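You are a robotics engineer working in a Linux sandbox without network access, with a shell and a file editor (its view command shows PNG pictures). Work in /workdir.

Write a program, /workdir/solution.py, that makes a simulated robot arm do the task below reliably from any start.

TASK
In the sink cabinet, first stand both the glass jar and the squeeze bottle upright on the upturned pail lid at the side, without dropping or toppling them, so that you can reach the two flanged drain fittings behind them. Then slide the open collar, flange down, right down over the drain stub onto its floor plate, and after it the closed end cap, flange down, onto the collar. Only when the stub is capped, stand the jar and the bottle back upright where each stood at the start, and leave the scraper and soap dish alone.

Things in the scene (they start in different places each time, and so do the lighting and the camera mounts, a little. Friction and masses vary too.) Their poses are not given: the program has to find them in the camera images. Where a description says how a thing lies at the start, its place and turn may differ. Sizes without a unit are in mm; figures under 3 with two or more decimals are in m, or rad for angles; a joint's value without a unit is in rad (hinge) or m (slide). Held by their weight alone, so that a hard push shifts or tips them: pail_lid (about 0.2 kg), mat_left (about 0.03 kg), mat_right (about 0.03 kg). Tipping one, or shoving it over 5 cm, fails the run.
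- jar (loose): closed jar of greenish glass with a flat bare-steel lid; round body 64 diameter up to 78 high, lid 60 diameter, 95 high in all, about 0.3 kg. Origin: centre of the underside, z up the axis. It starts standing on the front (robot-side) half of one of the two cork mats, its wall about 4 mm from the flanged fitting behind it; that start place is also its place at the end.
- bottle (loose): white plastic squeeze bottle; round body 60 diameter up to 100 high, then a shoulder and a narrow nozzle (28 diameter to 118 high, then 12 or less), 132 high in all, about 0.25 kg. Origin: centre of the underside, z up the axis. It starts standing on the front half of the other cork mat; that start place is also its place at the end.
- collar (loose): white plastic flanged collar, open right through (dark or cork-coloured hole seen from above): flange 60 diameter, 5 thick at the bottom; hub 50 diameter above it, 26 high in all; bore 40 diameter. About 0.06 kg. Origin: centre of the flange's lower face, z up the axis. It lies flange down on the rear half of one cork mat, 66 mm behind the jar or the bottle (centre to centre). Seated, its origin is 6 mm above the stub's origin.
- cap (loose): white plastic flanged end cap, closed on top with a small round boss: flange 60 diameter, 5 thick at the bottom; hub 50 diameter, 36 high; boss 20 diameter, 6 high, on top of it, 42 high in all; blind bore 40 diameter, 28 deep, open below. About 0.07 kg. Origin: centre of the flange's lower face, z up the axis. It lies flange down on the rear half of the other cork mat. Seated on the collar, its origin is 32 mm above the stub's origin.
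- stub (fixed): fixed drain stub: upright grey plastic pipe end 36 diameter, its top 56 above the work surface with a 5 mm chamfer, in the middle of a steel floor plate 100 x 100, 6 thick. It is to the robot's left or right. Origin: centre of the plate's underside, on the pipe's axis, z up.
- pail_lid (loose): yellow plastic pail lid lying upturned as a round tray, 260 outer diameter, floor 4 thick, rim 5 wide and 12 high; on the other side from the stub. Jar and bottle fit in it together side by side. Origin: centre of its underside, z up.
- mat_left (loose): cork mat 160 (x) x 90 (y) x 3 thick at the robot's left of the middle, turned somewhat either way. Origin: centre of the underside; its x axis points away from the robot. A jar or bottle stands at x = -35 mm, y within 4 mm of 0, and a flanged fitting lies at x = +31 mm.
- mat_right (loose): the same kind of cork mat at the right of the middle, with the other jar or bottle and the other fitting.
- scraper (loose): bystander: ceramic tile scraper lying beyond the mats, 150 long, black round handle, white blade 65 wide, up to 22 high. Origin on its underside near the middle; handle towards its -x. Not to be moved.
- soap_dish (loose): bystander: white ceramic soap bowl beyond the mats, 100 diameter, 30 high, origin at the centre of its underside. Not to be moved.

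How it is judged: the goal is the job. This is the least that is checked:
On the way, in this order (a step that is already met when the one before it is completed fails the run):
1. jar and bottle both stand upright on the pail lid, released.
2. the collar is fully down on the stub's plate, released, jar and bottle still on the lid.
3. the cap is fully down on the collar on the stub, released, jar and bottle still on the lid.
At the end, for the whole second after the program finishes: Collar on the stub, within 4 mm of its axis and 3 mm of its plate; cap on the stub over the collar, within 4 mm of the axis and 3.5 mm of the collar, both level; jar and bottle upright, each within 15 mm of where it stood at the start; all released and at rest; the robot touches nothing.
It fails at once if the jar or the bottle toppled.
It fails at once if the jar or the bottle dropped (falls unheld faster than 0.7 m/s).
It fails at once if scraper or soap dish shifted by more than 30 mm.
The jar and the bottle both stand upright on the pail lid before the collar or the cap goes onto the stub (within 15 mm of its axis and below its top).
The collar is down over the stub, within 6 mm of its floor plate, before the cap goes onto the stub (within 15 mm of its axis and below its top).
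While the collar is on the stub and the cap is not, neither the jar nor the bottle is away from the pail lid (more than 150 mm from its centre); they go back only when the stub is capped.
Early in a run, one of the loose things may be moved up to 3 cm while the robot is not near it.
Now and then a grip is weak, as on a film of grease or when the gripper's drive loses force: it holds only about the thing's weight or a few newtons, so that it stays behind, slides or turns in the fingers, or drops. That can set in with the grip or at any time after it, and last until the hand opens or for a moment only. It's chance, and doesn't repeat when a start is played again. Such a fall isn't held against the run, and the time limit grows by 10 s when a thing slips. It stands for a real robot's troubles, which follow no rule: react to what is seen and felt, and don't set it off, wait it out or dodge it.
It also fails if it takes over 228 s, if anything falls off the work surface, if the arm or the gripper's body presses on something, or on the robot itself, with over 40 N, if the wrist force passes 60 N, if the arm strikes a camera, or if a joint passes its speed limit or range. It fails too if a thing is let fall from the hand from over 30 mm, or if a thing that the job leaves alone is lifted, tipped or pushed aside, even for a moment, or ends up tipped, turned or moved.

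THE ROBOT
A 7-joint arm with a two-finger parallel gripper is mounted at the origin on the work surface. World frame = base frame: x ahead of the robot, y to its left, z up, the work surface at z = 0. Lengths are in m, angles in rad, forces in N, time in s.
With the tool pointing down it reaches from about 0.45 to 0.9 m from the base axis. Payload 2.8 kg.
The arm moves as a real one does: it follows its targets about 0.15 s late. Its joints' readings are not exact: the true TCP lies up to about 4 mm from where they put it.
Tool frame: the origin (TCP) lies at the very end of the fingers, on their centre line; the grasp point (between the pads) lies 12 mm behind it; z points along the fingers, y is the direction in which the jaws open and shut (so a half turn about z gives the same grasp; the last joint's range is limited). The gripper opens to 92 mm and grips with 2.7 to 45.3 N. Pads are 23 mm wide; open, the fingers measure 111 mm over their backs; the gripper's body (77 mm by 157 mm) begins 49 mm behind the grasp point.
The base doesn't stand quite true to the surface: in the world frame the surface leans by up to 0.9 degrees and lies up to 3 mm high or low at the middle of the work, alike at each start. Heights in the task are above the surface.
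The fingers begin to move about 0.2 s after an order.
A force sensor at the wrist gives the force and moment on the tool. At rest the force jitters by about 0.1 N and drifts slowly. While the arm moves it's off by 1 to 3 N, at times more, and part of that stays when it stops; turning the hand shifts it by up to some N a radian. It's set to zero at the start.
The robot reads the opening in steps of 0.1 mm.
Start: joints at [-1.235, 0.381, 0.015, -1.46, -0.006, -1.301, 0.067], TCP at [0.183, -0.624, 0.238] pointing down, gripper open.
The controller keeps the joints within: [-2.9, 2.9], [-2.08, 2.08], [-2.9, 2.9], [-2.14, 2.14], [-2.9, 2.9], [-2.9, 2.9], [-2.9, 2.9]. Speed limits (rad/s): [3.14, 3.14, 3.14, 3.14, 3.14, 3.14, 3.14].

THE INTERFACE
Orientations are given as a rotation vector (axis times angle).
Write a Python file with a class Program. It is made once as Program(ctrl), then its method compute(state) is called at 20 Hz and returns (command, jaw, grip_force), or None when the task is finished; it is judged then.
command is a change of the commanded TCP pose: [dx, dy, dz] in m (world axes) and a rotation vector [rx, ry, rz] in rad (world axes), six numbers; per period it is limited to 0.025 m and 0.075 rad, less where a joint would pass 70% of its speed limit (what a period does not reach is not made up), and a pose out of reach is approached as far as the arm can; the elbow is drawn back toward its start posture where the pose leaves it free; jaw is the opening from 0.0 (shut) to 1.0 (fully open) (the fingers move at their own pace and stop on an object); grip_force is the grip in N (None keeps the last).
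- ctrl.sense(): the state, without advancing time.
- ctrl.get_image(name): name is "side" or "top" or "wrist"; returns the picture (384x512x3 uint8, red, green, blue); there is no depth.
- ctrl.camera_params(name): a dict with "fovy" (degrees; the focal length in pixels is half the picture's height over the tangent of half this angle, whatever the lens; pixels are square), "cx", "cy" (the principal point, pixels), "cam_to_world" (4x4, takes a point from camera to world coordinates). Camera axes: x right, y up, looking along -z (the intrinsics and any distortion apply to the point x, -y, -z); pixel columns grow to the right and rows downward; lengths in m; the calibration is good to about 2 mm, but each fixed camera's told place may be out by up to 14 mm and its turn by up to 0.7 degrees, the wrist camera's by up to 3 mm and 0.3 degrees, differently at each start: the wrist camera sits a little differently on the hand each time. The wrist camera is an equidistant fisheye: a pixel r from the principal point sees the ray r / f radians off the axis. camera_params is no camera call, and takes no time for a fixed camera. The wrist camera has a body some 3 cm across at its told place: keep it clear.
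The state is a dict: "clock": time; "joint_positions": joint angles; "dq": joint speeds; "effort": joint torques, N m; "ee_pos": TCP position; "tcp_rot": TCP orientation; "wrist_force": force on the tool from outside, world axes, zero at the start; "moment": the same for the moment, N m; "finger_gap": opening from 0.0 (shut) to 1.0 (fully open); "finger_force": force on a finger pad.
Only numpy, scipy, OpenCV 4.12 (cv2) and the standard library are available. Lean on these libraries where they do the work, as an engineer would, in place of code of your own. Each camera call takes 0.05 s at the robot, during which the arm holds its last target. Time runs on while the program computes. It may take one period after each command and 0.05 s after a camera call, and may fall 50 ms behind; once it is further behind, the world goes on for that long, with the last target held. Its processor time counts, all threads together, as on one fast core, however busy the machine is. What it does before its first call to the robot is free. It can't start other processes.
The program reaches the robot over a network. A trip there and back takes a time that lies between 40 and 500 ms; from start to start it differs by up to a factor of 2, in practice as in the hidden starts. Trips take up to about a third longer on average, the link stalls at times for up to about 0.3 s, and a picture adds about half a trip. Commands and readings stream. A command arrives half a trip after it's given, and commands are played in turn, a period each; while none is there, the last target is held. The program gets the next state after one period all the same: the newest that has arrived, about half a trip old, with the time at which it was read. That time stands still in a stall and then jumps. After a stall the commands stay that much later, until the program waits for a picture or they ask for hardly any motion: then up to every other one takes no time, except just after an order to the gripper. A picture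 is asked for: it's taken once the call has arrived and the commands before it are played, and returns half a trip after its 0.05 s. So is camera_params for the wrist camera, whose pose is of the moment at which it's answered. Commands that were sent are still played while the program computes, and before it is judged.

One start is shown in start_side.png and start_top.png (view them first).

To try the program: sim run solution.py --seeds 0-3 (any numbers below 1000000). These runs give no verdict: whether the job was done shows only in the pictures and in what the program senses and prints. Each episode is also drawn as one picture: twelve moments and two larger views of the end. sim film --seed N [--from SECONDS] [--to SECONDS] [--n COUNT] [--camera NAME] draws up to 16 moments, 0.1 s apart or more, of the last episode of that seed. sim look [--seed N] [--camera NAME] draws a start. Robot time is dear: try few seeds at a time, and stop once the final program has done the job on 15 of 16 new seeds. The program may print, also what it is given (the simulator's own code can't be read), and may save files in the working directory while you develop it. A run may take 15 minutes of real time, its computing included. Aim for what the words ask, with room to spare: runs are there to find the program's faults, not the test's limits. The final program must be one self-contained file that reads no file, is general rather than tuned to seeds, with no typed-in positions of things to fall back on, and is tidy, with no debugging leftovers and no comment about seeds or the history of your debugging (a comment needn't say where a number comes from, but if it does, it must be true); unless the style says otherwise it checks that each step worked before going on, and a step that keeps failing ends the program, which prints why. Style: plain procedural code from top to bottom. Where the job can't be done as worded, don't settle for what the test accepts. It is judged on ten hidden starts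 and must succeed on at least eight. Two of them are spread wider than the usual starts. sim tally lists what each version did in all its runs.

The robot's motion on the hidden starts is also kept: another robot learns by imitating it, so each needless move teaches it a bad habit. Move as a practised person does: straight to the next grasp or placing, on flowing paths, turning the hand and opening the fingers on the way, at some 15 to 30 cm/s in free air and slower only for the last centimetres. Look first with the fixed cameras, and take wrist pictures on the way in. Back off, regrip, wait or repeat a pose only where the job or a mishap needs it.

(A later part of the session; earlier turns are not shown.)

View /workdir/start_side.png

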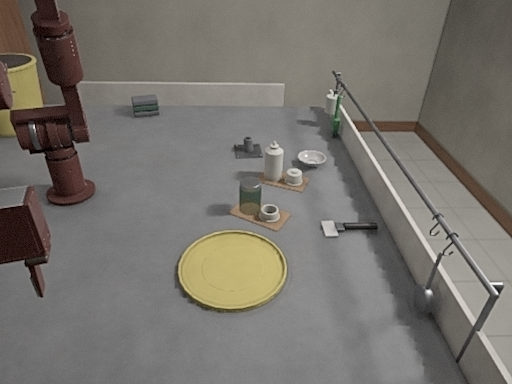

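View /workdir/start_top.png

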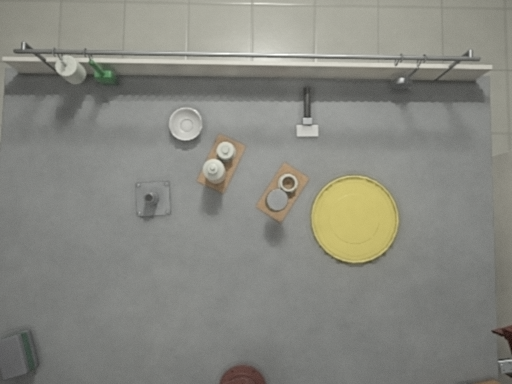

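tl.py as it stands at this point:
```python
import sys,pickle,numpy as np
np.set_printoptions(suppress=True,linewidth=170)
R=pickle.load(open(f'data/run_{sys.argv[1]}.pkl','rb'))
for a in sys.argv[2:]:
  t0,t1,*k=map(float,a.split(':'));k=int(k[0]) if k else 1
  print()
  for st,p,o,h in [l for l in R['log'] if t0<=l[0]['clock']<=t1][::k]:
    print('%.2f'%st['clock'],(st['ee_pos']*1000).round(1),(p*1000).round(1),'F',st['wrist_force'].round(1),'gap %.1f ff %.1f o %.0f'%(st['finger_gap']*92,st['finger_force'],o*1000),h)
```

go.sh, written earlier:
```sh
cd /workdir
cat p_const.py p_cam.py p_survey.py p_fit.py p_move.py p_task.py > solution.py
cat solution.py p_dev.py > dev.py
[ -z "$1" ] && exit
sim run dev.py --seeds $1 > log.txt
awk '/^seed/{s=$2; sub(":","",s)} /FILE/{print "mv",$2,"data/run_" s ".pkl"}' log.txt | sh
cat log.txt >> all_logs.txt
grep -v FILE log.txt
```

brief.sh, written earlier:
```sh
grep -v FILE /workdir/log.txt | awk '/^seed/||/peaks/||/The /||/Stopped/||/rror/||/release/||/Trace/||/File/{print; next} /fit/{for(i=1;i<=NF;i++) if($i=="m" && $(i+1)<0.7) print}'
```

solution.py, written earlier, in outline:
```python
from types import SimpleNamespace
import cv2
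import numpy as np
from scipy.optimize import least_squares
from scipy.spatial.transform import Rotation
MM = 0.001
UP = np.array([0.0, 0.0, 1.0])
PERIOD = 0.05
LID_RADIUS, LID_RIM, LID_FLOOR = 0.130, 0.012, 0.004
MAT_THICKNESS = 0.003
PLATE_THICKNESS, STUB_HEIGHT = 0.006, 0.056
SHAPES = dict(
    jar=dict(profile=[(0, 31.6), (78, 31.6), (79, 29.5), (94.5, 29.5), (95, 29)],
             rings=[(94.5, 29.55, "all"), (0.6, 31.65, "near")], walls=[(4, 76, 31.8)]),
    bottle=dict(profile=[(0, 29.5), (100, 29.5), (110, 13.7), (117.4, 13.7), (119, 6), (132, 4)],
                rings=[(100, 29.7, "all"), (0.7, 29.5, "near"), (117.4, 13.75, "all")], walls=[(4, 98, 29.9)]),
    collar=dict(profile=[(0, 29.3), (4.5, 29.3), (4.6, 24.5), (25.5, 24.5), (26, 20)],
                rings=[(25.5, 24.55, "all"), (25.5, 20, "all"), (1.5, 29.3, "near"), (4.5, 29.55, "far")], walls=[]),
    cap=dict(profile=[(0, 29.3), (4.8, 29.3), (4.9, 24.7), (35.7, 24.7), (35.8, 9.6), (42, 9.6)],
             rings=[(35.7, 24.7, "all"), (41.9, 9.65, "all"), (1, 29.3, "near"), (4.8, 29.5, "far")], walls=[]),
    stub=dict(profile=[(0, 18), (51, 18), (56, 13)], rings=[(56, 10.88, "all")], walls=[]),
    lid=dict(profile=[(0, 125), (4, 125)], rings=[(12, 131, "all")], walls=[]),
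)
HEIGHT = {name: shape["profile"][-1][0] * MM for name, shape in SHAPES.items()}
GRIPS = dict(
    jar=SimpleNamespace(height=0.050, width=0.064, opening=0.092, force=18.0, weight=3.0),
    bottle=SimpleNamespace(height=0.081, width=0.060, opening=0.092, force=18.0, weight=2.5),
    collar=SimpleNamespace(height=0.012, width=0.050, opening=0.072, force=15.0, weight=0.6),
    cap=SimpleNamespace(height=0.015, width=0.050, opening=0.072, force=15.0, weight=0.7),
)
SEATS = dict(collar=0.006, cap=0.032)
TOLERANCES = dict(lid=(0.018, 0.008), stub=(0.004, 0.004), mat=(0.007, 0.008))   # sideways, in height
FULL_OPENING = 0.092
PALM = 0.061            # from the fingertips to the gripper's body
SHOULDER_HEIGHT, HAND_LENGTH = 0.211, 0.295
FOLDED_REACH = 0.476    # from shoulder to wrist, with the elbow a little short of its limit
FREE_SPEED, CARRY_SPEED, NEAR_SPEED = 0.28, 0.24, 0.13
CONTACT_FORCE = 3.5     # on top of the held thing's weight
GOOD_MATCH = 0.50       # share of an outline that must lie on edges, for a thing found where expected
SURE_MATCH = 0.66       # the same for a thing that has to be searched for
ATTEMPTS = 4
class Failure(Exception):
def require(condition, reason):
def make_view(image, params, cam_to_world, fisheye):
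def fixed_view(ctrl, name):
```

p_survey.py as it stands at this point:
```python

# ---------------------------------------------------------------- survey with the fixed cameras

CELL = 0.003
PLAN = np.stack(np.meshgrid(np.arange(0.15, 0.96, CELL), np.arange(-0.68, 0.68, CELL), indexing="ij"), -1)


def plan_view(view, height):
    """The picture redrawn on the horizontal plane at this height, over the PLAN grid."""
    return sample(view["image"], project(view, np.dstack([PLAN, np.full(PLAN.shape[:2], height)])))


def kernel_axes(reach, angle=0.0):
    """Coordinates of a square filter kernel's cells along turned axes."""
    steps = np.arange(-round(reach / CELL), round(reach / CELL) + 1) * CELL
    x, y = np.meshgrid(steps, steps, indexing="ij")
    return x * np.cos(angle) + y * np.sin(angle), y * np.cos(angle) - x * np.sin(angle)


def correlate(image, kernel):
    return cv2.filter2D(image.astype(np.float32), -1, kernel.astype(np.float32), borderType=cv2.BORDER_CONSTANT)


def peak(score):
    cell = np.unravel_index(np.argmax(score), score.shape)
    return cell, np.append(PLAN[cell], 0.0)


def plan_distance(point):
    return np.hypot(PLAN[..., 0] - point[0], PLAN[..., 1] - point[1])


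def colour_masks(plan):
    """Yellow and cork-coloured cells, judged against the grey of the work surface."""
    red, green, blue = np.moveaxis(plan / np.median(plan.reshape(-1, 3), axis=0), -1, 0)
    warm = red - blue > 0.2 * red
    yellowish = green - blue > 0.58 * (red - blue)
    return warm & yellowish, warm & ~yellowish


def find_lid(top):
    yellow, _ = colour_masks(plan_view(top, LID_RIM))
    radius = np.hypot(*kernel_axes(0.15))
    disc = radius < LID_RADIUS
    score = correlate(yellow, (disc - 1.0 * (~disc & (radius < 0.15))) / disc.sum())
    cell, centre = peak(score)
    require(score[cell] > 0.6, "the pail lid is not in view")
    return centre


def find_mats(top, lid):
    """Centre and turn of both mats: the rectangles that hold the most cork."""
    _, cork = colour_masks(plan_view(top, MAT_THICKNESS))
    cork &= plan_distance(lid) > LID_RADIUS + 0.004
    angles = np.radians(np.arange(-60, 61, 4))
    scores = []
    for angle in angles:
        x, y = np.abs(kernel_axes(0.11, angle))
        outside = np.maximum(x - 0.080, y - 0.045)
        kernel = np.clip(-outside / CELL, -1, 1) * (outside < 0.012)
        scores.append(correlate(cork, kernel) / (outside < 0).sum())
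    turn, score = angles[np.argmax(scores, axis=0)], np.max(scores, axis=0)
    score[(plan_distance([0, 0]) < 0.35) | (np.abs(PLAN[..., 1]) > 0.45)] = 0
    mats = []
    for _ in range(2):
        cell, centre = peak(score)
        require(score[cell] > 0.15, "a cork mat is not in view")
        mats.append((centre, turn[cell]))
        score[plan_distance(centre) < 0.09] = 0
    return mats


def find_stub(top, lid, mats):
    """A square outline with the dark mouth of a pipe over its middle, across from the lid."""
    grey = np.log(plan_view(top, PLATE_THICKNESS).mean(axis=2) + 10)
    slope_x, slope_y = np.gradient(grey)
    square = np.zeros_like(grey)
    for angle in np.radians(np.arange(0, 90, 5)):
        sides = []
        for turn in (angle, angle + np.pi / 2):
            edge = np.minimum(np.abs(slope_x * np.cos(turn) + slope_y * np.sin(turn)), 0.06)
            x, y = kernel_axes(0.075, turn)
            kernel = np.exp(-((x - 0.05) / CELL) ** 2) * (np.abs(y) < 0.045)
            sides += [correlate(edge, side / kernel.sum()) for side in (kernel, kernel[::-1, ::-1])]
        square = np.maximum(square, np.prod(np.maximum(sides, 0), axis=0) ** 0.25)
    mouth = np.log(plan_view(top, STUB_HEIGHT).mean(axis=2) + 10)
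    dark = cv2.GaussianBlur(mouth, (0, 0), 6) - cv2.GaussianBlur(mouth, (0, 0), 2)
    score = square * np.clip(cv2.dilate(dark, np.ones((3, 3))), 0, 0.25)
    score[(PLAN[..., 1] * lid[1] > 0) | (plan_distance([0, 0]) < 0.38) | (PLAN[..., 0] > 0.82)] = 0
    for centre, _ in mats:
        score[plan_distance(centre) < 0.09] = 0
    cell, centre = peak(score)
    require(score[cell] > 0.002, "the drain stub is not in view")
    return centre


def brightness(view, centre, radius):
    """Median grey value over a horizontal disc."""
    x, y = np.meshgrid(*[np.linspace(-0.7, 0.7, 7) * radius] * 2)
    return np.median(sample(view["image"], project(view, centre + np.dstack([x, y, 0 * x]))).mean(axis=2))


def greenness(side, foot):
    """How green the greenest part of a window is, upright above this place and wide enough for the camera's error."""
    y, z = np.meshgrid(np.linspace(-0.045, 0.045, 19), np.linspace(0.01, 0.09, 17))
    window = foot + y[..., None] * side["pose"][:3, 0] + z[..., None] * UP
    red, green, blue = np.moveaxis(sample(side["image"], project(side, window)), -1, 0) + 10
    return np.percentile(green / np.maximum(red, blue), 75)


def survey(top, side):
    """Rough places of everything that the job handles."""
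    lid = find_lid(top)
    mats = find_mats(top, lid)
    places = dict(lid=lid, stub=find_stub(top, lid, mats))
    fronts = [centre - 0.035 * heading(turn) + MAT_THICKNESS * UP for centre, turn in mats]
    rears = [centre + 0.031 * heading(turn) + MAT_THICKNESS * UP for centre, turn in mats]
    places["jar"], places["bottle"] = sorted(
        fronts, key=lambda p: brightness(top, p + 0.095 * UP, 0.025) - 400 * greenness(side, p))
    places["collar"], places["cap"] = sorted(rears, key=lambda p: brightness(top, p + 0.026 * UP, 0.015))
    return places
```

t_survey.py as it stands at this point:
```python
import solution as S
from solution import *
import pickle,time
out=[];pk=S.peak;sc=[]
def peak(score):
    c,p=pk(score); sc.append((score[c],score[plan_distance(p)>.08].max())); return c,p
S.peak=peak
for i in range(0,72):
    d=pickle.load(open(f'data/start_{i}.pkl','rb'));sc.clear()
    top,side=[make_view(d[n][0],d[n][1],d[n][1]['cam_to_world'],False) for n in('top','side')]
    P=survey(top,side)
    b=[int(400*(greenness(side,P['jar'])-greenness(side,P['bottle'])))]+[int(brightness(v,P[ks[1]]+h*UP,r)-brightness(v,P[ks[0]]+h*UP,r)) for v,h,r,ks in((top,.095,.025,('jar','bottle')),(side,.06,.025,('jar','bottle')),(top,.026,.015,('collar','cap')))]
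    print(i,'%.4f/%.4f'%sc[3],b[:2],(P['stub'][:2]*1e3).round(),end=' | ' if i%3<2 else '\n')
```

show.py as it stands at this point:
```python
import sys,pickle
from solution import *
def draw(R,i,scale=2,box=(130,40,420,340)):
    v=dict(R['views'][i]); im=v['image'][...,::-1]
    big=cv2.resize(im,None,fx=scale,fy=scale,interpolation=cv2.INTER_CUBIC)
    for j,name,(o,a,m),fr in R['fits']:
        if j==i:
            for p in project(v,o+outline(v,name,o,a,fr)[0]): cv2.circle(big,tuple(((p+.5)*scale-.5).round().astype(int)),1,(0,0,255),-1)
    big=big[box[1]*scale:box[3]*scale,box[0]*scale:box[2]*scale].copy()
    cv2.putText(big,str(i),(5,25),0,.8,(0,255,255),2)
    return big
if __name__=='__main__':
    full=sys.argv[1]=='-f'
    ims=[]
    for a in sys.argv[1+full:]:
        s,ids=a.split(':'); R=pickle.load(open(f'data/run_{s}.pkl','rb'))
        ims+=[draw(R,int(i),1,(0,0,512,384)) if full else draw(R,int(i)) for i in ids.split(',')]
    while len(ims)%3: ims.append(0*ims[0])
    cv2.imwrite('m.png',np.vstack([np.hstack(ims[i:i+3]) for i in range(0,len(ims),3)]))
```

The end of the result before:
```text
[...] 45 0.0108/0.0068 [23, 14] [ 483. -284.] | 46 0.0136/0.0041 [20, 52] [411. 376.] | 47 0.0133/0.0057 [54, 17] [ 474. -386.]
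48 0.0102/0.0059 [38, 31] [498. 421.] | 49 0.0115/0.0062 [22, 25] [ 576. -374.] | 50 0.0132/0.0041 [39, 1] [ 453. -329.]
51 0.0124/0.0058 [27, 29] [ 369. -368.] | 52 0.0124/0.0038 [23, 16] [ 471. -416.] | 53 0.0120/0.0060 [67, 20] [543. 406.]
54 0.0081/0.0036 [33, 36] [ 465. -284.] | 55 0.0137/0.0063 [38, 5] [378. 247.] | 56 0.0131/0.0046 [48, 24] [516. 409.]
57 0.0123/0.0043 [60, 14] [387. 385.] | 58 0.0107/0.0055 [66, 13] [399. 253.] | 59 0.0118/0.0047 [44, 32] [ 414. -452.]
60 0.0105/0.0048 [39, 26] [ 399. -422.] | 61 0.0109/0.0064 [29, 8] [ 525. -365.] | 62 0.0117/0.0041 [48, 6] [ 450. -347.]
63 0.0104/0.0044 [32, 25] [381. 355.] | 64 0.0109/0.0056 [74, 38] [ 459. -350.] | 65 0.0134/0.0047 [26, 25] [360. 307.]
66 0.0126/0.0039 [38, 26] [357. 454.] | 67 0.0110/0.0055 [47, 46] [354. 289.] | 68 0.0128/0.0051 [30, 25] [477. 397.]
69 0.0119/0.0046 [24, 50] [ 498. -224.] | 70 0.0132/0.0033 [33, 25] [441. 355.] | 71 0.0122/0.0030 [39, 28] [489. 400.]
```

```bash
cd /workdir; python3 - <<'E'
s=open('p_survey.py').read()
a=s.index("def greenness"); b=s.index("def survey")
s=s[:a]+'''def jar_first(top, side, fronts):
    """Positive if the jar stands at the first place: dark glass and grey lid against the white bottle."""
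    x, z = np.meshgrid(np.arange(-45, 46, 3) * MM, np.arange(10, 101, 3) * MM)
    upright = x[..., None] * side["pose"][:3, 0] + z[..., None] * UP
    first, second = (sample(side["image"], project(side, foot + upright)).mean(axis=2) for foot in fronts)
    contrast = cv2.blur(second - first, (15, 15))[7:-7, 7:-7]     # at every shift the camera's error allows
    first, second = (brightness(top, foot + HEIGHT["jar"] * UP, 0.025) for foot in fronts)
    return contrast.max() + contrast.min() + second - first


'''+s[b:]
a=s.index('    places["jar"], places["bottle"]'); b=s.index('    places["collar"]')
s=s[:a]+'    places["jar"], places["bottle"] = fronts if jar_first(top, side, fronts) > 0 else fronts[::-1]\n'+s[b:]
a=s.index("    dark = cv2.Gauss"); b=s.index("    score[(PLAN[..., 1] * lid")
s=s[:a]+'''    (xx, xy), (_, yy) = (np.gradient(slope) for slope in np.gradient(cv2.GaussianBlur(mouth, (0, 0), 2)))
    spot = (xx + yy) / 2 - np.hypot((xx - yy) / 2, xy)
    score = square * np.clip(cv2.dilate(spot, np.ones((3, 3))) / 0.02, 0, 1)
'''+s[b:]
s=s.replace("score[cell] > 0.002","score[cell] > 0.008")
open('p_survey.py','w').write(s)
s=open('t_survey.py').read()
s=s.replace("b=[int(400*(greenness(side,P['jar'])-greenness(side,P['bottle'])))]","b=[int(jar_first(top,side,[P['jar'],P['bottle']]))]")
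open('t_survey.py','w').write(s)
E
sh go.sh; python3 t_survey.py
```

```text
0 0.0459/0.0208 [131, 26] [399. 412.] | 1 0.0521/0.0077 [133, 17] [ 420. -416.] | 2 0.0424/0.0113 [155, 45] [465. 460.]
3 0.0440/0.0203 [120, 30] [576. 325.] | 4 0.0364/0.0086 [91, 7] [ 378. -338.] | 5 0.0565/0.0103 [178, 44] [444. 460.]
6 0.0490/0.0091 [55, 10] [384. 355.] | 7 0.0344/0.0286 [139, 42] [ 447. -317.] | 8 0.0509/0.0266 [100, 24] [447. 322.]
9 0.0528/0.0240 [101, 23] [411. 391.] | 10 0.0456/0.0220 [126, 38] [ 435. -251.] | 11 0.0448/0.0253 [86, 4] [ 525. -431.]
12 0.0377/0.0243 [186, 33] [ 363. -404.] | 13 0.0384/0.0216 [135, 22] [ 396. -314.] | 14 0.0392/0.0221 [154, 28] [ 441. -419.]
15 0.0529/0.0207 [126, 3] [ 462. -224.] | 16 0.0421/0.0081 [147, 41] [ 369. -398.] | 17 0.0426/0.0056 [123, 49] [ 417. -287.]
18 0.0439/0.0216 [165, 35] [ 462. -287.] | 19 0.0411/0.0089 [114, 22] [ 477. -227.] | 20 0.0519/0.0127 [122, 18] [456. 208.]
21 0.0420/0.0209 [66, 19] [561. 313.] | 22 0.0542/0.0246 [94, 36] [ 468. -320.] | 23 0.0491/0.0107 [122, 28] [ 420. -368.]
24 0.0541/0.0235 [98, 23] [387. 334.] | 25 0.0474/0.0054 [95, 21] [375. 418.] | 26 0.0394/0.0072 [113, 32] [ 552. -326.]
27 0.0526/0.0247 [69, 10] [ 414. -335.] | 28 0.0518/0.0255 [57, 4] [ 444. -425.] | 29 0.0390/0.0072 [93, 23] [ 591. -398.]
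30 0.0535/0.0213 [109, 7] [540. 418.] | 31 0.0496/0.0075 [83, 22] [ 417. -314.] | 32 0.0398/0.0219 [70, 15] [465. 430.]
33 0.0509/0.0070 [115, 37] [ 348. -332.] | 34 0.0418/0.0220 [96, 29] [444. 460.] | 35 0.0523/0.0053 [126, 24] [441. 256.]
36 0.0421/0.0211 [155, 42] [ 483. -209.] | 37 0.0424/0.0234 [150, 56] [369. 259.] | 38 0.0375/0.0207 [152, 18] [ 429. -380.]
39 0.0551/0.0218 [94, 19] [408. 430.] | 40 0.0399/0.0245 [72, 22] [480. 304.] | 41 0.0479/0.0194 [42, 21] [ 423. -353.]
42 0.0543/0.0217 [84, 24] [471. 364.] | 43 0.0564/0.0053 [108, 20] [369. 298.] | 44 0.0518/0.0212 [51, 7] [600. 280.]
45 0.0432/0.0270 [47, 14] [ 483. -284.] | 46 0.0543/0.0124 [123, 52] [411. 376.] | 47 0.0530/0.0230 [92, 17] [ 474. -386.]
48 0.0407/0.0237 [92, 31] [498. 421.] | 49 0.0459/0.0243 [113, 25] [ 576. -374.] | 50 0.0529/0.0060 [94, 1] [ 453. -329.]
51 0.0495/0.0233 [120, 29] [ 369. -368.] | 52 0.0496/0.0121 [61, 16] [ 471. -416.] | 53 0.0479/0.0238 [112, 20] [543. 406.]
54 0.0324/0.0064 [90, 36] [ 465. -284.] | 55 0.0548/0.0251 [81, 5] [378. 247.] | 56 0.0526/0.0079 [142, 24] [516. 409.]
57 0.0491/0.0094 [131, 14] [387. 385.] | 58 0.0426/0.0222 [139, 13] [399. 253.] | 59 0.0470/0.0186 [99, 32] [ 414. -452.]
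60 0.0422/0.0193 [113, 26] [ 399. -422.] | 61 0.0434/0.0254 [100, 8] [ 525. -365.] | 62 0.0470/0.0071 [66, 6] [ 450. -347.]
63 0.0438/0.0091 [98, 25] [381. 355.] | 64 0.0434/0.0223 [198, 38] [ 459. -350.] | 65 0.0538/0.0088 [72, 25] [360. 307.]
66 0.0502/0.0064 [105, 26] [357. 454.] | 67 0.0440/0.0215 [119, 46] [354. 289.] | 68 0.0513/0.0204 [104, 25] [477. 397.]
69 0.0478/0.0067 [137, 50] [ 498. -224.] | 70 0.0529/0.0058 [94, 25] [441. 355.] | 71 0.0487/0.0047 [107, 28] [489. 400.]
```

```bash
cd /workdir; python3 - <<'E'
import solution as S, pickle
from solution import *
pk=S.peak;L=[]
def peak(score):
    L.append(score.copy());return pk(score)
S.peak=peak
out=[]
for i in (7,8,11,12,45,61):
    d=pickle.load(open(f'data/start_{i}.pkl','rb'))
    top,side=[make_view(d[n][0],d[n][1],d[n][1]['cam_to_world'],False) for n in('top','side')]
    P=survey(top,side);s=L[-1];s[plan_distance(P['stub'])<.08]=0;c,p=pk(s);pl=plan_view(top,.02);g=pl.mean(2);m=np.median(g)
    for q in (P['stub'],p):
        w=plan_distance(q)<.06;print(i,q.round(3),'dark %.2f white %.2f'%((g[w]<.6*m).mean(),(g[w]>1.4*m).mean()),end='   ')
    print()
E
```

```text
7 [ 0.447 -0.317  0.   ] dark 0.03 white 0.00   7 [ 0.792 -0.185  0.   ] dark 0.10 white 0.14   
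8 [0.447 0.322 0.   ] dark 0.02 white 0.00   8 [0.789 0.127 0.   ] dark 0.13 white 0.16   
11 [ 0.525 -0.431  0.   ] dark 0.03 white 0.00   11 [ 0.789 -0.125  0.   ] dark 0.13 white 0.14   
12 [ 0.363 -0.404  0.   ] dark 0.05 white 0.00   12 [ 0.765 -0.155  0.   ] dark 0.14 white 0.16   
45 [ 0.483 -0.284  0.   ] dark 0.03 white 0.00   45 [ 0.792 -0.197  0.   ] dark 0.10 white 0.15   
61 [ 0.525 -0.365  0.   ] dark 0.03 white 0.00   61 [ 0.801 -0.149  0.   ] dark 0.08 white 0.13
```

```bash
cd /workdir; python3 - <<'E'
s=open('p_survey.py').read()
s=s.replace('''    score[(PLAN[..., 1] * lid''','''    black, white = (cv2.blur(mask.astype(np.float32), (35, 35))
                    for mask in (grey < np.median(grey) - 0.45, grey > np.median(grey) + 0.3))
    score *= np.clip(1.7 - 17 * np.minimum(black, white), 0.2, 1)     # black beside white is the scraper
    score[(PLAN[..., 1] * lid''')
open('p_survey.py','w').write(s)
E
sh go.sh; python3 t_survey.py | tr '|' '\n' | awk '{split($2,a,"/"); print a[1]/a[2], $0}' | sort -n | head -4;  sh go.sh 24,37,41,44,54,55,58,67 >/dev/null; sh brief.sh; grep -o 'q4 .*' log.txt | sort -k2 -n | head -3
```

```text
1.84722  40 0.0399/0.0216 [72, 22] [480. 304.] 
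1.9  34 0.0418/0.0220 [96, 29] [444. 460.] 
1.91892  58 0.0426/0.0222 [139, 13] [399. 253.] 
1.98413  38 0.0375/0.0189 [152, 18] [ 429. -380.]
seed 24: ran (70.13 s, 0.42 s of it while the program computed)
  peaks (forces smoothed over 0.04 s; joint_speed as a share of its limit): {'wrist_N': 17.06, 'joint_speed': 0.18}
       >> release bottle t=12.6 at [ 633.5 -288.8    3.9] miss [ 0.9  0.9 -1.6] F [-1.6  0.5  5.4]
       >> release jar t=22.7 at [ 518.2 -311.     4.7] miss [1.  0.6 0.6] F [-0.6  0.6  5.9]
       >> release collar t=34.0 at [397.9 323.6   5. ] miss [0.6 0.7 0.2] F [ 1.9 -0.5  7. ]
         fit cap [379.2 270.8  78.1] m 0.67 hold [-2.1 -2.1 14.6] exp [-0.4 -2.4 15. ] tilt [0.4 0. ]
       >> release cap t=45.5 at [396.8 322.7  30. ] miss [ 0.3  0.4 -0.5] F [ 1.5 -0.4  6.7]
       >> release jar t=56.6 at [466.8  17.2   2.3] miss [ 0.9 -1.   0.8] F [ 0.5 -1.3  7.2]
       >> release bottle t=66.5 at [643.2  -1.2   0.9] miss [ 1.  -0.6  0.2] F [ 0.4 -1.6  4.9]
    Done: the stub is capped, the jar and the bottle are back.
seed 37: ran (76.62 s, 0.38 s of it while the program computed)
  peaks (forces smoothed over 0.04 s; joint_speed as a share of its limit): {'wrist_N': 18.33, 'joint_speed': 0.23}
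       >> release jar t=12.0 at [ 337.8 -296.6    6.1] miss [ 0.5 -1.3  1.6] F [ 0.1 -0.4  7.2]
       >> release bottle t=23.6 at [ 440.4 -236.1    4.6] miss [ 1.1  0.4 -2.2] F [-1.1  0.   7.2]
    Lost the grip on the collar; looking for it.
    The collar is not in place yet; lining it up again.
       >> release collar t=40.9 at [360.4 257.1   4.3] miss [-0.   0.3  0.7] F [ 3.2 -0.4  8.9]
       >> release cap t=51.2 at [360.5 257.1  30.3] miss [0.1 0.  0.4] F [ 2.5 -0.5 10. ]
       >> release bottle t=62.2 at [521.3 157.8   0. ] miss [ 1.3 -0.7  0.4] F [ 1.8 -2.4  6.3]
       >> release jar t=72.9 at [542.6 -33.    1.9] miss [ 0.7 -0.2  2.3] F [-1.  -1.4  8. ]
    Done: the stub is capped, the jar and the bottle are back.
seed 41: ran (64.19 s, 0.42 s of it while the program computed)
  peaks (forces smoothed over 0.04 s; joint_speed as a share of its limit): {'wrist_N': 17.52, 'joint_speed': 0.32}
       >> release jar t=11.4 at [562.7 277.5   2.8] miss [ 1.2 -0.6 -0.3] F [-1.  -2.1  4.9]
       >> release bottle t=20.7 at [447.5 257.8   4.6] miss [ 0.9 -0.5  0.7] F [ 0.3 -0.6  8.7]
       >> release collar t=31.4 at [ 438.2 -362.1   13. ] miss [-0.  -0.1  0.1] F [-1.   0.8  8.4]
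       >> release cap t=41.7 at [ 437.7 -361.1   37.7] miss [ 0.3  0.2 -0.3] F [-1.3  0.7  6.6]
       >> release bottle t=52.0 at [544.7 -37.3   4.6] miss [1.4 1.3 0.4] F [-1.8 -0.2  7.6]
       >> release jar t=60.6 at [534.9  74.6   4.3] miss [ 0.6 -0.6  1.3] F [-2.2 -1.2  6. ]
    Done: the stub is capped, the jar and the bottle are back.
seed 44: ran (66.76 s, 0.77 s of it while the program computed)
  peaks (forces smoothed over 0.04 s; joint_speed as a share of its limit): {'wrist_N': 15.19, 'joint_speed': 0.23}
       >> release bottle t=11.4 at [ 513.  -327.4    8.4] miss [ 1.8 -1.2  1.4] F [-2.7  2.   6.7]
       >> release jar t=22.0 at [ 626.9 -306.3    5.6] miss [ 1.1 -0.  -2.3] F [-2.1  0.9  4.9]
       >> release collar t=32.3 at [592.3 285.5   6.8] miss [0.9 0.1 0.5] F [-2.  -1.8  5.9]
       >> release cap t=42.2 at [591.7 285.5  31.9] miss [ 0.4  0.  -0.5] F [-2.4 -1.7  6.4]
       >> release jar t=53.0 at [533.1  75.2   3.1] miss [ 0.8  0.  -0.9] F [-2.  -0.7  6.3]
       >> release bottle t=62.9 at [552.  -53.6   5. ] miss [1.  0.1 0.3] F [-2.2 -0.7  6.5]
    Done: the stub is capped, the jar and the bottle are back.
seed 54: ran (65.44 s, 0.58 s of it while the program computed)
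  peaks (forces smoothed over 0.04 s; joint_speed as a share of its limit): {'wrist_N': 19.05, 'joint_speed': 0.23}
       >> release jar t=11.6 at [610.6 281.4  -1. ] miss [ 2.2 -1.9 -0.2] F [1.  0.  6.5]
       >> release bottle t=22.1 at [711.2 225.8  -0.7] miss [ 1.3 -0.9  0.6] F [1.  0.8 6.4]
       >> release collar t=32.4 at [ 459.9 -269.3    7.4] miss [ 0.1  0.1 -0.2] F [-0.6  0.9  7.3]
       >> release cap t=41.8 at [ 459.1 -269.9   32.7] miss [-0.   0.1 -1.1] F [-1.   1.4  6.6]
       >> release bottle t=52.4 at [ 482.9 -121.8    2.5] miss [ 0.9 -0.7  1.4] F [-1.5  1.5  9.9]
       >> release jar t=61.9 at [487.7  34.1   0.3] miss [0.5 0.3 0. ] F [-1.1  1.3  6.4]
    Done: the stub is capped, the jar and the bottle are back.
seed 55: ran (69.21 s, 0.5 s of it while the program computed)
  peaks (forces smoothed over 0.04 s; joint_speed as a share of its limit): {'wrist_N': 22.33, 'joint_speed': 0.22}
       >> release bottle t=10.8 at [ 402.2 -413.9    9.9] miss [ 1.1 -0.6  0.3] F [-0.3  1.3  6.1]
       >> release jar t=21.8 at [ 292.2 -373.6   11.1] miss [ 0.9 -0.3  1.7] F [-0.7  2.8 11. ]
         fit collar [376.1 198.3  78.3] m 0.67 hold [-0.5 -0.5 11.6] exp [ 0.  -0.5 12.2] tilt [-4.5 -0.1]
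         fit collar [376.9 198.8  78.7] m 0.64 hold [ 0.3 -0.  11.2] exp [ 0.  -0.5 12.2] tilt [-11.2  -0.1]
         fit collar [372.7 185.1  66.8] m 0.58 hold [-13.    1.7  24.2] exp [ 0.  -0.5 12.2] tilt [ 7.8 -0.1]
         fit collar [376.9 198.9  78.7] m 0.62 hold [ 0.4 -0.  11.2] exp [ 0.  -0.5 12.2] tilt [-11.3  -0.1]
         fit collar [375.  197.7  81.7] m 0.52 hold [-1.7 -1.3  8.4] exp [ 0.  -0.5 12.2] tilt [14.  -0.1]
         fit collar [376.8 200.8  81. ] m 0.39 hold [ 1.9 -0.9  8.8] exp [ 0.  -0.5 12.2] tilt [-19.4  -0.1]
       >> release collar t=32.8 at [392.1 243.8   7.9] miss [ 0.1 -0.5  0.9] F [-1.1  1.9  9.9]
       >> release cap t=44.0 at [392.3 244.5  33.8] miss [ 0.4 -0.1  0.6] F [-1.6  1.5  6. ]
       >> release jar t=55.3 at [445.2  32.1   6.1] miss [ 1.  -0.1  2.7] F [-0.1  1.3  9.3]
       >> release bottle t=65.5 at [ 446.9 -211.5    7. ] miss [ 0.4 -0.6 -0.1] F [-0.1  0.5  7.9]
    Done: the stub is capped, the jar and the bottle are back.
seed 58: ran (67.99 s, 0.52 s of it while the program computed)
  peaks (forces smoothed over 0.04 s; joint_speed as a share of its limit): {'wrist_N': 14.58, 'joint_speed': 0.2}
       >> release jar t=11.2 at [ 540.7 -308.9    5.4] miss [ 1.4 -2.1 -0.4] F [0.6 2.5 6. ]
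       >> release bottle t=21.9 at [ 432.1 -268.4    6.5] miss [ 1.3 -0.7  0.6] F [0.1 2.4 8.8]
       >> release collar t=33.1 at [395.  267.6   5.1] miss [ 0.3 -0.2 -1.4] F [0.3 5.2 6.9]
       >> release cap t=44.0 at [394.9 267.9  32.3] miss [ 0.4  0.  -0.1] F [0.2 5.7 7.8]
       >> release bottle t=54.7 at [606.2 167.2   1.3] miss [ 1.5 -1.4  0.6] F [2.  2.2 4.8]
       >> release jar t=64.5 at [626.1 -50.9   2.9] miss [ 0.7 -1.   0.2] F [1.8 1.6 5.5]
    Done: the stub is capped, the jar and the bottle are back.
seed 67: ran (69.17 s, 0.28 s of it while the program computed)
  peaks (forces smoothed over 0.04 s; joint_speed as a share of its limit): {'wrist_N': 25.62, 'joint_speed': 0.29}
       >> release jar t=10.4 at [ 341.8 -410.5    7.7] miss [ 0.8 -1.1  4.9] F [0.3 0.5 7.7]
       >> release bottle t=21.0 at [ 458.7 -410.1    7. ] miss [ 0.7 -0.7  0.6] F [-0.9  0.7  7.1]
       >> release collar t=31.9 at [349.1 279.    6.3] miss [0.7 0.3 0.8] F [ 0.1 -1.1  9.8]
       >> release cap t=44.2 at [348.6 279.3  31. ] miss [ 0.6  0.1 -1.1] F [ 0.2 -1.1 10.3]
       >> release bottle t=56.0 at [424.8   2.5   3.3] miss [ 1.1 -1.3  1.2] F [-0.5 -1.4  8.9]
       >> release jar t=65.6 at [ 398.6 -182.8    6.9] miss [-0.4 -1.7  4.1] F [-0.7 -0.7  8.6]
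    Done: the stub is capped, the jar and the bottle are back.
seed 24 drawn, picture: /workdir/pics/film_110_24.png
seed 37 drawn, picture: /workdir/pics/film_110_37.png
seed 41 drawn, picture: /workdir/pics/film_110_41.png
seed 44 drawn, picture: /workdir/pics/film_110_44.png
seed 54 drawn, picture: /workdir/pics/film_110_54.png
seed 55 drawn, picture: /workdir/pics/film_110_55.png
seed 58 drawn, picture: /workdir/pics/film_110_58.png
seed 67 drawn, picture: /workdir/pics/film_110_67.png
q4 -2.13
q4 -2.13
q4 -2.13
```

```bash
cd /workdir; sed -n '/^seed 37/,/^seed 41/p' log.txt | sed -n '14,32p'; grep -B1 -A2 'q4 -2.1[2-4]' log.txt | cut -c1-110; python3 - <<'E'
import pickle,glob,numpy as np
for s in (2,7,10,12,13,14,15,19,24,37,41,44,54,55,58,67):
    R=pickle.load(open(f'data/run_{s}.pkl','rb'));L=R['log']
    q=np.array([l[0]['joint_positions'] for l in L])
    dips=[(round(l[0]['clock'],1),l[3],round(l[0]['finger_force'],1)) for l in L if l[3] and l[0]['finger_force']<8]
    print(s,'q4min %.3f'%q[:,3].min(),'q7',q[:,6].min().round(2),q[:,6].max().round(2),dips[:1],dips[-1:])
E
python3 tl.py 37 27.8:39:3
```

```text
         fit bottle [ 442.4 -216.3   49.9] m 0.84 hold [-1.  -1.  80.3] exp [ 0.1 -0.8 80.8] tilt [-0.  0.]
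         fit bottle [ 442.5 -216.3   49.8] m 0.82 hold [-0.9 -1.  80.3] exp [ 0.1 -0.8 80.8] tilt [-0.1  0. ]
         fit lid [ 389.  -265.5    3.9] m 0.85 d [1.5 0.8 3.3]
       >> release bottle t=23.6 at [ 440.4 -236.1    4.6] miss [ 1.1  0.4 -2.2] F [-1.1  0.   7.2]
      look 4 t=26.9 read-cmd [ 0.6 -1.1  0.5] q4 -1.62
         fit collar [610.  -20.5   1.3] m 0.95 d [2.2 7.8 0.6]
      look 5 t=29.8 read-cmd [-0.2  0.4 -0.6] q4 -1.61
    Lost the grip on the collar; looking for it.
      look 6 t=32.2 read-cmd [-0.   0.3 -0.3] q4 -1.59
         fit collar [608.3 -17.8   1.5] m 0.98 d [-1.6  2.1  0.7]
      look 7 t=35.4 read-cmd [1.7 1.4 0.4] q4 -1.62
         fit collar [605.4  -9.9  52. ] m 0.95 hold [ 3.8 -1.4 15.5] exp [ 2.  -1.  12.1] tilt [-10.2   0. ]
    The collar is not in place yet; lining it up again.
      look 8 t=38.2 read-cmd [-1.2 -0.7 -0.5] q4 -2.13
         fit collar [345.5 209.8  73.6] m 0.86 hold [ 3.5 -0.4 16.1] exp [ 3.8 -1.4 15.5] tilt [-10.2   0. ]
         fit stub [360.4 256.8  -2.2] m 1.00 d [-4.5 -1.9  1.2]
       >> release collar t=40.9 at [360.4 257.1   4.3] miss [-0.   0.3  0.7] F [ 3.2 -0.4  8.9]
      look 9 t=44.0 read-cmd [ 0.   0.6 -0.3] q4 -1.59
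         fit cap [578.9 187.2  -0. ] m 0.97 d [0.7 3.9 0.7]
    The collar is not in place yet; lining it up again.
      look 8 t=38.2 read-cmd [-1.2 -0.7 -0.5] q4 -2.13
         fit collar [345.5 209.8  73.6] m 0.86 hold [ 3.5 -0.4 16.1] exp [ 3.8 -1.4 15.5] tilt [-10.2   0. ]
         fit stub [360.4 256.8  -2.2] m 1.00 d [-4.5 -1.9  1.2]
--
         fit cap [578.9 187.2  -0. ] m 0.97 d [0.7 3.9 0.7]
      look 10 t=48.7 read-cmd [0.1 0.1 0.8] q4 -2.12
         fit cap [341.4 207.3  76.5] m 0.82 hold [ 1.6 -0.9 14.5] exp [ 2.9 -0.4 14.5] tilt [-10.8   0. ]
         fit cap [341.3 207.1  76.5] m 0.77 hold [ 1.4 -0.9 14.6] exp [ 2.9 -0.4 14.5] tilt [-10.7   0. ]
--
         fit collar [510.   19.6   5.4] m 0.95 d [ 0.4 -3.4  1.5]
      look 5 t=30.0 read-cmd [-0.  -0.7  0.1] q4 -2.12
         fit collar [376.1 198.3  78.3] m 0.67 hold [-0.5 -0.5 11.6] exp [ 0.  -0.5 12.2] tilt [-4.5 -0.1]
         fit collar [375.6 196.8  77. ] m 0.72 hold [-2.  -0.4 13.1] exp [ 0.  -0.5 12.2] tilt [-2.5 -0.1]
--
         fit cap [ 511.9 -190.7    7.9] m 0.85 d [ 5.6 -2.   1.4]
      look 7 t=41.7 read-cmd [-0.6 -1.3  0.3] q4 -2.12
         fit cap [369.3 194.5  78.6] m 0.83 hold [ 0.1 -0.8 14.1] exp [ 1.6 -0.5 13.3] tilt [-5.9  0. ]
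         fit cap [369.1 194.3  78.6] m 0.85 hold [-0.1 -0.8 14.1] exp [ 1.6 -0.5 13.3] tilt [-5.4  0. ]
--
         fit collar [667.7 145.8   1.5] m 0.97 d [ 0.6 -2.8  0.6]
      look 5 t=30.2 read-cmd [0.4 0.1 0.9] q4 -2.12
         fit collar [377.3 214.7  76.7] m 0.74 hold [-0.9 -0.8 12.4] exp [ 0.2 -1.2 11.9] tilt [-2.3 -0. ]
         fit collar [377.1 214.2  76.4] m 0.84 hold [-1.4 -0.8 12.7] exp [ 0.2 -1.2 11.9] tilt [-1.4 -0. ]
--
         fit cap [688.  -74.8   2.3] m 0.96 d [ 0.5 -2.4  0.1]
      look 7 t=41.6 read-cmd [ 0.1 -0.3  1.5] q4 -2.12
         fit cap [374.4 219.1  81. ] m 0.82 hold [-0.1 -1.2 13.6] exp [ 0.4 -0.8 14.5] tilt [-1.8  0. ]
         fit cap [374.  217.7  80.4] m 0.81 hold [-1.5 -1.  14.2] exp [ 0.4 -0.8 14.5] tilt [-0.2  0. ]
--
         fit collar [487.7 -13.9   3.6] m 0.95 d [2.7 4.9 1.5]
      look 5 t=29.1 read-cmd [ 0.7 -0.2  0.4] q4 -2.13
         fit collar [330.3 232.6  77.5] m 0.82 hold [ 3.   1.6 11. ] exp [ 2.6  1.5 12.2] tilt [-10.8  -0. ]
         fit collar [330.3 231.8  77. ] m 0.91 hold [ 2.3  1.8 11.6] exp [ 2.6  1.5 12.2] tilt [-9.6 -0. ]
--
         fit cap [ 463.9 -199.3    5. ] m 0.98 d [2.2 2.4 1.1]
      look 7 t=41.3 read-cmd [-0.1 -1.   0.3] q4 -2.13
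         fit cap [334.2 226.3  77.6] m 0.90 hold [ 1.1  1.6 13.7] exp [ 2.3  1.6 13.3] tilt [-9.8  0. ]
         fit stub [348.  279.2   0.3] m 0.97 d [-0.3  0.5  0.9]
2 q4min -2.114 q7 -0.52 0.14 [] []
7 q4min -2.074 q7 -0.05 0.66 [] []
10 q4min -2.113 q7 -0.07 0.67 [] []
12 q4min -2.120 q7 -0.05 0.62 [] []
13 q4min -2.100 q7 -0.03 0.64 [] []
14 q4min -2.119 q7 -0.02 0.64 [] []
15 q4min -2.030 q7 -0.0 0.67 [] []
19 q4min -1.997 q7 -0.0 0.69 [(41.9, 'cap', 3.0)] [(42.0, 'cap', 2.5)]
24 q4min -2.096 q7 -0.55 0.15 [] []
37 q4min -2.126 q7 -0.45 0.13 [(29.1, 'collar', 6.7)] [(34.7, 'collar', 4.6)]
41 q4min -2.076 q7 -0.72 0.65 [] []
44 q4min -1.939 q7 -0.53 0.13 [] []
54 q4min -2.081 q7 -0.04 0.67 [] []
55 q4min -2.124 q7 -0.51 0.11 [] []
58 q4min -2.123 q7 -0.55 0.15 [] []
67 q4min -2.126 q7 -0.46 0.1 [] []

27.81 [608.2 -24.2  44.3] [610.  -20.5  13. ] F [ 0.8 -1.  -0.4] gap 72.1 ff 0.0 o 72 None
27.93 [611.1 -20.2  31.8] [610.  -20.5  13. ] F [ 2.1 -1.1 -0.8] gap 72.1 ff 0.0 o 0 None
28.10 [611.8 -18.6  17.8] [610.  -20.5  13. ] F [ 1.  -1.5 -0. ] gap 72.1 ff 0.0 o 0 None
28.26 [611.3 -20.9  14. ] [610.  -20.5  13. ] F [ 0.3 -2.5  0.2] gap 72.1 ff 0.0 o 0 None
28.40 [611.1 -20.7  13.4] [610.  -20.5  13. ] F [ 0.6 -2.   0.2] gap 71.7 ff 0.0 o 0 None
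28.56 [611.  -20.8  13.3] [610.7 -20.7  13.3] F [ 0.6 -1.8  0.7] gap 49.2 ff 15.0 o 0 collar
28.66 [611.  -20.9  13.3] [610.7 -20.7  16.2] F [ 0.5 -1.5  0.4] gap 49.2 ff 15.0 o 0 collar
28.86 [611.  -20.9  13.2] [610.7 -20.7  27.5] F [ 0.3 -1.6  1.3] gap 49.2 ff 15.0 o 0 collar
29.00 [611.  -20.9  13.2] [610.6 -20.6  45.6] F [ 0.2 -2.   1.5] gap 49.2 ff 15.0 o 0 collar
29.17 [609.7 -20.4  13.5] [609.8 -20.   57.2] F [ 0.3 -1.9  0. ] gap 49.0 ff 4.0 o 0 collar
29.27 [608.  -20.1  18.6] [609.8 -20.   57.2] F [-0.3 -1.5 -0.6] gap 49.0 ff 3.9 o 72 None
30.01 [609.7 -19.6  56.7] [609.8 -20.   57.2] F [ 0.6 -1.8 -0.1] gap 0.5 ff 0.0 o 72 None
30.09 [609.7 -19.6  56.8] [609.8 -20.   57.2] F [ 0.5 -2.1  0.3] gap 0.5 ff 0.0 o 72 None
30.31 [609.8 -19.7  56.9] [609.8 -20.   57.2] F [ 0.9 -1.8  0. ] gap 0.5 ff 0.0 o 72 None
30.46 [609.8 -19.7  57. ] [609.8 -20.   57.2] F [ 0.5 -1.9 -0.1] gap 20.3 ff 0.0 o 72 None
30.55 [609.9 -19.8  57. ] [609.8 -20.   57.2] F [ 0.8 -1.7  0.2] gap 43.2 ff 0.0 o 72 None
30.77 [609.9 -19.8  57. ] [609.8 -20.   57.6] F [ 0.5 -1.8  0.2] gap 71.5 ff 0.0 o 72 None
30.90 [609.9 -19.8  57. ] [609.8 -20.   62.9] F [ 0.6 -1.8  0. ] gap 71.9 ff 0.0 o 72 None
31.07 [609.9 -19.7  57. ] [609.8 -20.   75.1] F [ 0.9 -1.9  0.3] gap 72.1 ff 0.0 o 72 None
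31.18 [609.9 -19.7  57.1] [609.8 -20.   84.6] F [ 0.7 -1.8  0.2] gap 72.1 ff 0.0 o 72 None
31.31 [609.7 -19.6  58.7] [609.8 -20.   86.8] F [ 0.6 -1.6 -0.2] gap 72.1 ff 0.0 o 72 None
31.51 [609.8 -19.7  70.1] [609.8 -20.   86.8] F [ 0.4 -1.5  0.3] gap 72.1 ff 0.0 o 72 None
31.63 [610.1 -19.7  78.2] [609.8 -20.   86.4] F [-0.1 -1.8 -0. ] gap 72.1 ff 0.0 o 72 None
32.37 [609.8 -19.7  86.5] [609.7 -19.7  81.8] F [ 0.8 -1.9  0.1] gap 72.1 ff 0.0 o 72 None
32.48 [609.9 -19.7  86.6] [609.2 -19.   66.9] F [ 0.8 -1.7  0.1] gap 72.1 ff 0.0 o 72 None
32.69 [609.9 -19.7  86.6] [608.6 -18.2  47.6] F [ 0.8 -1.6  0.1] gap 72.1 ff 0.0 o 72 None
32.85 [611.2 -19.5  86.2] [608.3 -17.8  28.7] F [ 0.9 -2.1  1.1] gap 72.1 ff 0.0 o 72 None
32.97 [611.8 -19.1  79.3] [608.3 -17.8  16.3] F [ 0.7 -2.   0.9] gap 72.1 ff 0.0 o 72 None
33.13 [609.8 -18.4  58.8] [608.3 -17.8  13.5] F [ 0.5 -1.3  0.1] gap 72.1 ff 0.0 o 72 None
33.29 [608.7 -18.1  38.6] [608.3 -17.8  13.5] F [ 1.2 -2.3  0.9] gap 72.1 ff 0.0 o 0 None
33.42 [608.2 -18.3  24. ] [608.3 -17.8  13.5] F [ 1.3 -2.  -0.1] gap 72.1 ff 0.0 o 0 None
33.58 [608.1 -17.9  15.5] [608.3 -17.8  13.5] F [ 0.8 -1.3  0.7] gap 72.1 ff 0.0 o 0 None
33.73 [608.4 -17.7  14. ] [608.3 -17.8  13.5] F [ 0.6 -2.3  0.4] gap 72.1 ff 0.0 o 0 None
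33.90 [608.5 -17.7  13.8] [608.3 -17.8  13.5] F [ 0.3 -3.1  1.1] gap 50.2 ff 0.2 o 0 None
34.00 [608.5 -17.6  13.8] [608.4 -17.7  14.1] F [ 0.7 -2.1  0.4] gap 49.0 ff 15.0 o 0 collar
34.19 [608.5 -17.6  13.8] [608.4 -17.7  19.4] F [ 0.6 -1.8  1.1] gap 49.0 ff 15.0 o 0 collar
34.33 [608.5 -17.6  13.8] [608.4 -17.7  33.6] F [ 0.6 -1.8  1.5] gap 49.0 ff 15.0 o 0 collar
34.42 [608.5 -17.6  13.8] [607.9 -17.2  52.4] F [ 0.4 -2.   1.9] gap 49.0 ff 15.0 o 0 collar
34.64 [608.  -17.6  13.8] [603.4 -13.3  66. ] F [ 0.6 -1.7  0.2] gap 49.0 ff 5.1 o 0 collar
34.80 [605.5 -17.5  19.8] [602.7 -12.7  67.5] F [-0.9 -0.8 -0.7] gap 48.9 ff 15.0 o 0 collar
35.42 [603.9 -11.1  67.9] [602.3 -12.3  68.6] F [ 0.7 -2.  -0.9] gap 48.9 ff 15.0 o 0 collar
35.59 [603.  -12.1  67.5] [596.3  -7.1  73. ] F [ 0.4 -2.1 -0.6] gap 48.9 ff 15.0 o 0 collar
35.75 [602.8 -12.2  67.3] [578.2   8.6  77.9] F [ 0.8 -1.9 -0.4] gap 48.9 ff 15.0 o 0 collar
35.90 [602.4 -12.6  67.9] [552.2  31.2  80.6] F [ 0.9 -2.1 -0.8] gap 48.9 ff 15.0 o 0 collar
36.05 [598.8 -11.2  70.8] [525.1  54.8  82.7] F [ 2.1 -3.1 -0.8] gap 48.9 ff 15.0 o 0 collar
36.18 [587.8  -1.7  75.2] [498.   78.4  84.8] F [ 2.  -3.5 -0.5] gap 48.9 ff 15.0 o 0 collar
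36.33 [566.5  18.2  79.3] [470.9 102.   86.9] F [ 0.3 -3.2 -0.7] gap 48.9 ff 15.0 o 0 collar
36.51 [536.   45.5  82.4] [443.8 125.6  89. ] F [ 1.  -2.7 -1.8] gap 48.9 ff 15.0 o 0 collar
36.62 [515.   63.9  84.2] [416.6 149.2  91.1] F [-0.8 -1.6 -0.8] gap 48.9 ff 15.0 o 0 collar
36.77 [489.4  86.3  86.2] [389.8 172.5  92.8] F [ 3.1 -2.4  0.8] gap 48.9 ff 15.0 o 0 collar
36.95 [458.9 114.2  88.6] [366.  193.2  92.9] F [ 1.7 -3.3 -0.9] gap 48.9 ff 15.0 o 0 collar
37.10 [433.7 133.7  90.6] [351.5 205.9  91.7] F [ 3.1 -3.7 -0.2] gap 48.9 ff 15.0 o 0 collar
37.22 [412.7 152.7  92.2] [347.2 209.6  90.7] F [ 2.7 -3.3 -0.3] gap 48.9 ff 15.0 o 0 collar
37.35 [388.5 175.3  93.5] [346.9 209.9  90.6] F [ 2.5 -2.2  0.6] gap 48.9 ff 15.0 o 0 collar
37.56 [359.  201.   93.2] [346.9 209.9  90.6] F [ 2.2 -0.6 -1.6] gap 48.9 ff 15.0 o 0 collar
38.23 [345.8 209.1  90. ] [347.2 210.8  90.2] F [ 2.5 -1.8 -0.6] gap 48.9 ff 15.0 o 0 collar
38.41 [346.5 209.6  90.2] [349.9 220.1  89.2] F [ 2.5 -2.1 -0.3] gap 48.9 ff 15.0 o 0 collar
38.55 [346.7 209.8  90.3] [355.1 237.7  87.2] F [ 2.4 -2.1 -0.2] gap 48.9 ff 15.0 o 0 collar
38.68 [347.  210.5  90.3] [359.4 252.   84.2] F [ 2.4 -2.4 -0.4] gap 48.9 ff 15.0 o 0 collar
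38.86 [350.2 217.1  89.5] [360.6 256.   79. ] F [ 2.1 -1.6 -1.1] gap 48.9 ff 15.0 o 0 collar
39.00 [354.3 229.7  88.1] [360.6 256.1  73.5] F [ 2.9 -2.1 -1.2] gap 48.9 ff 15.0 o 0 collar
```

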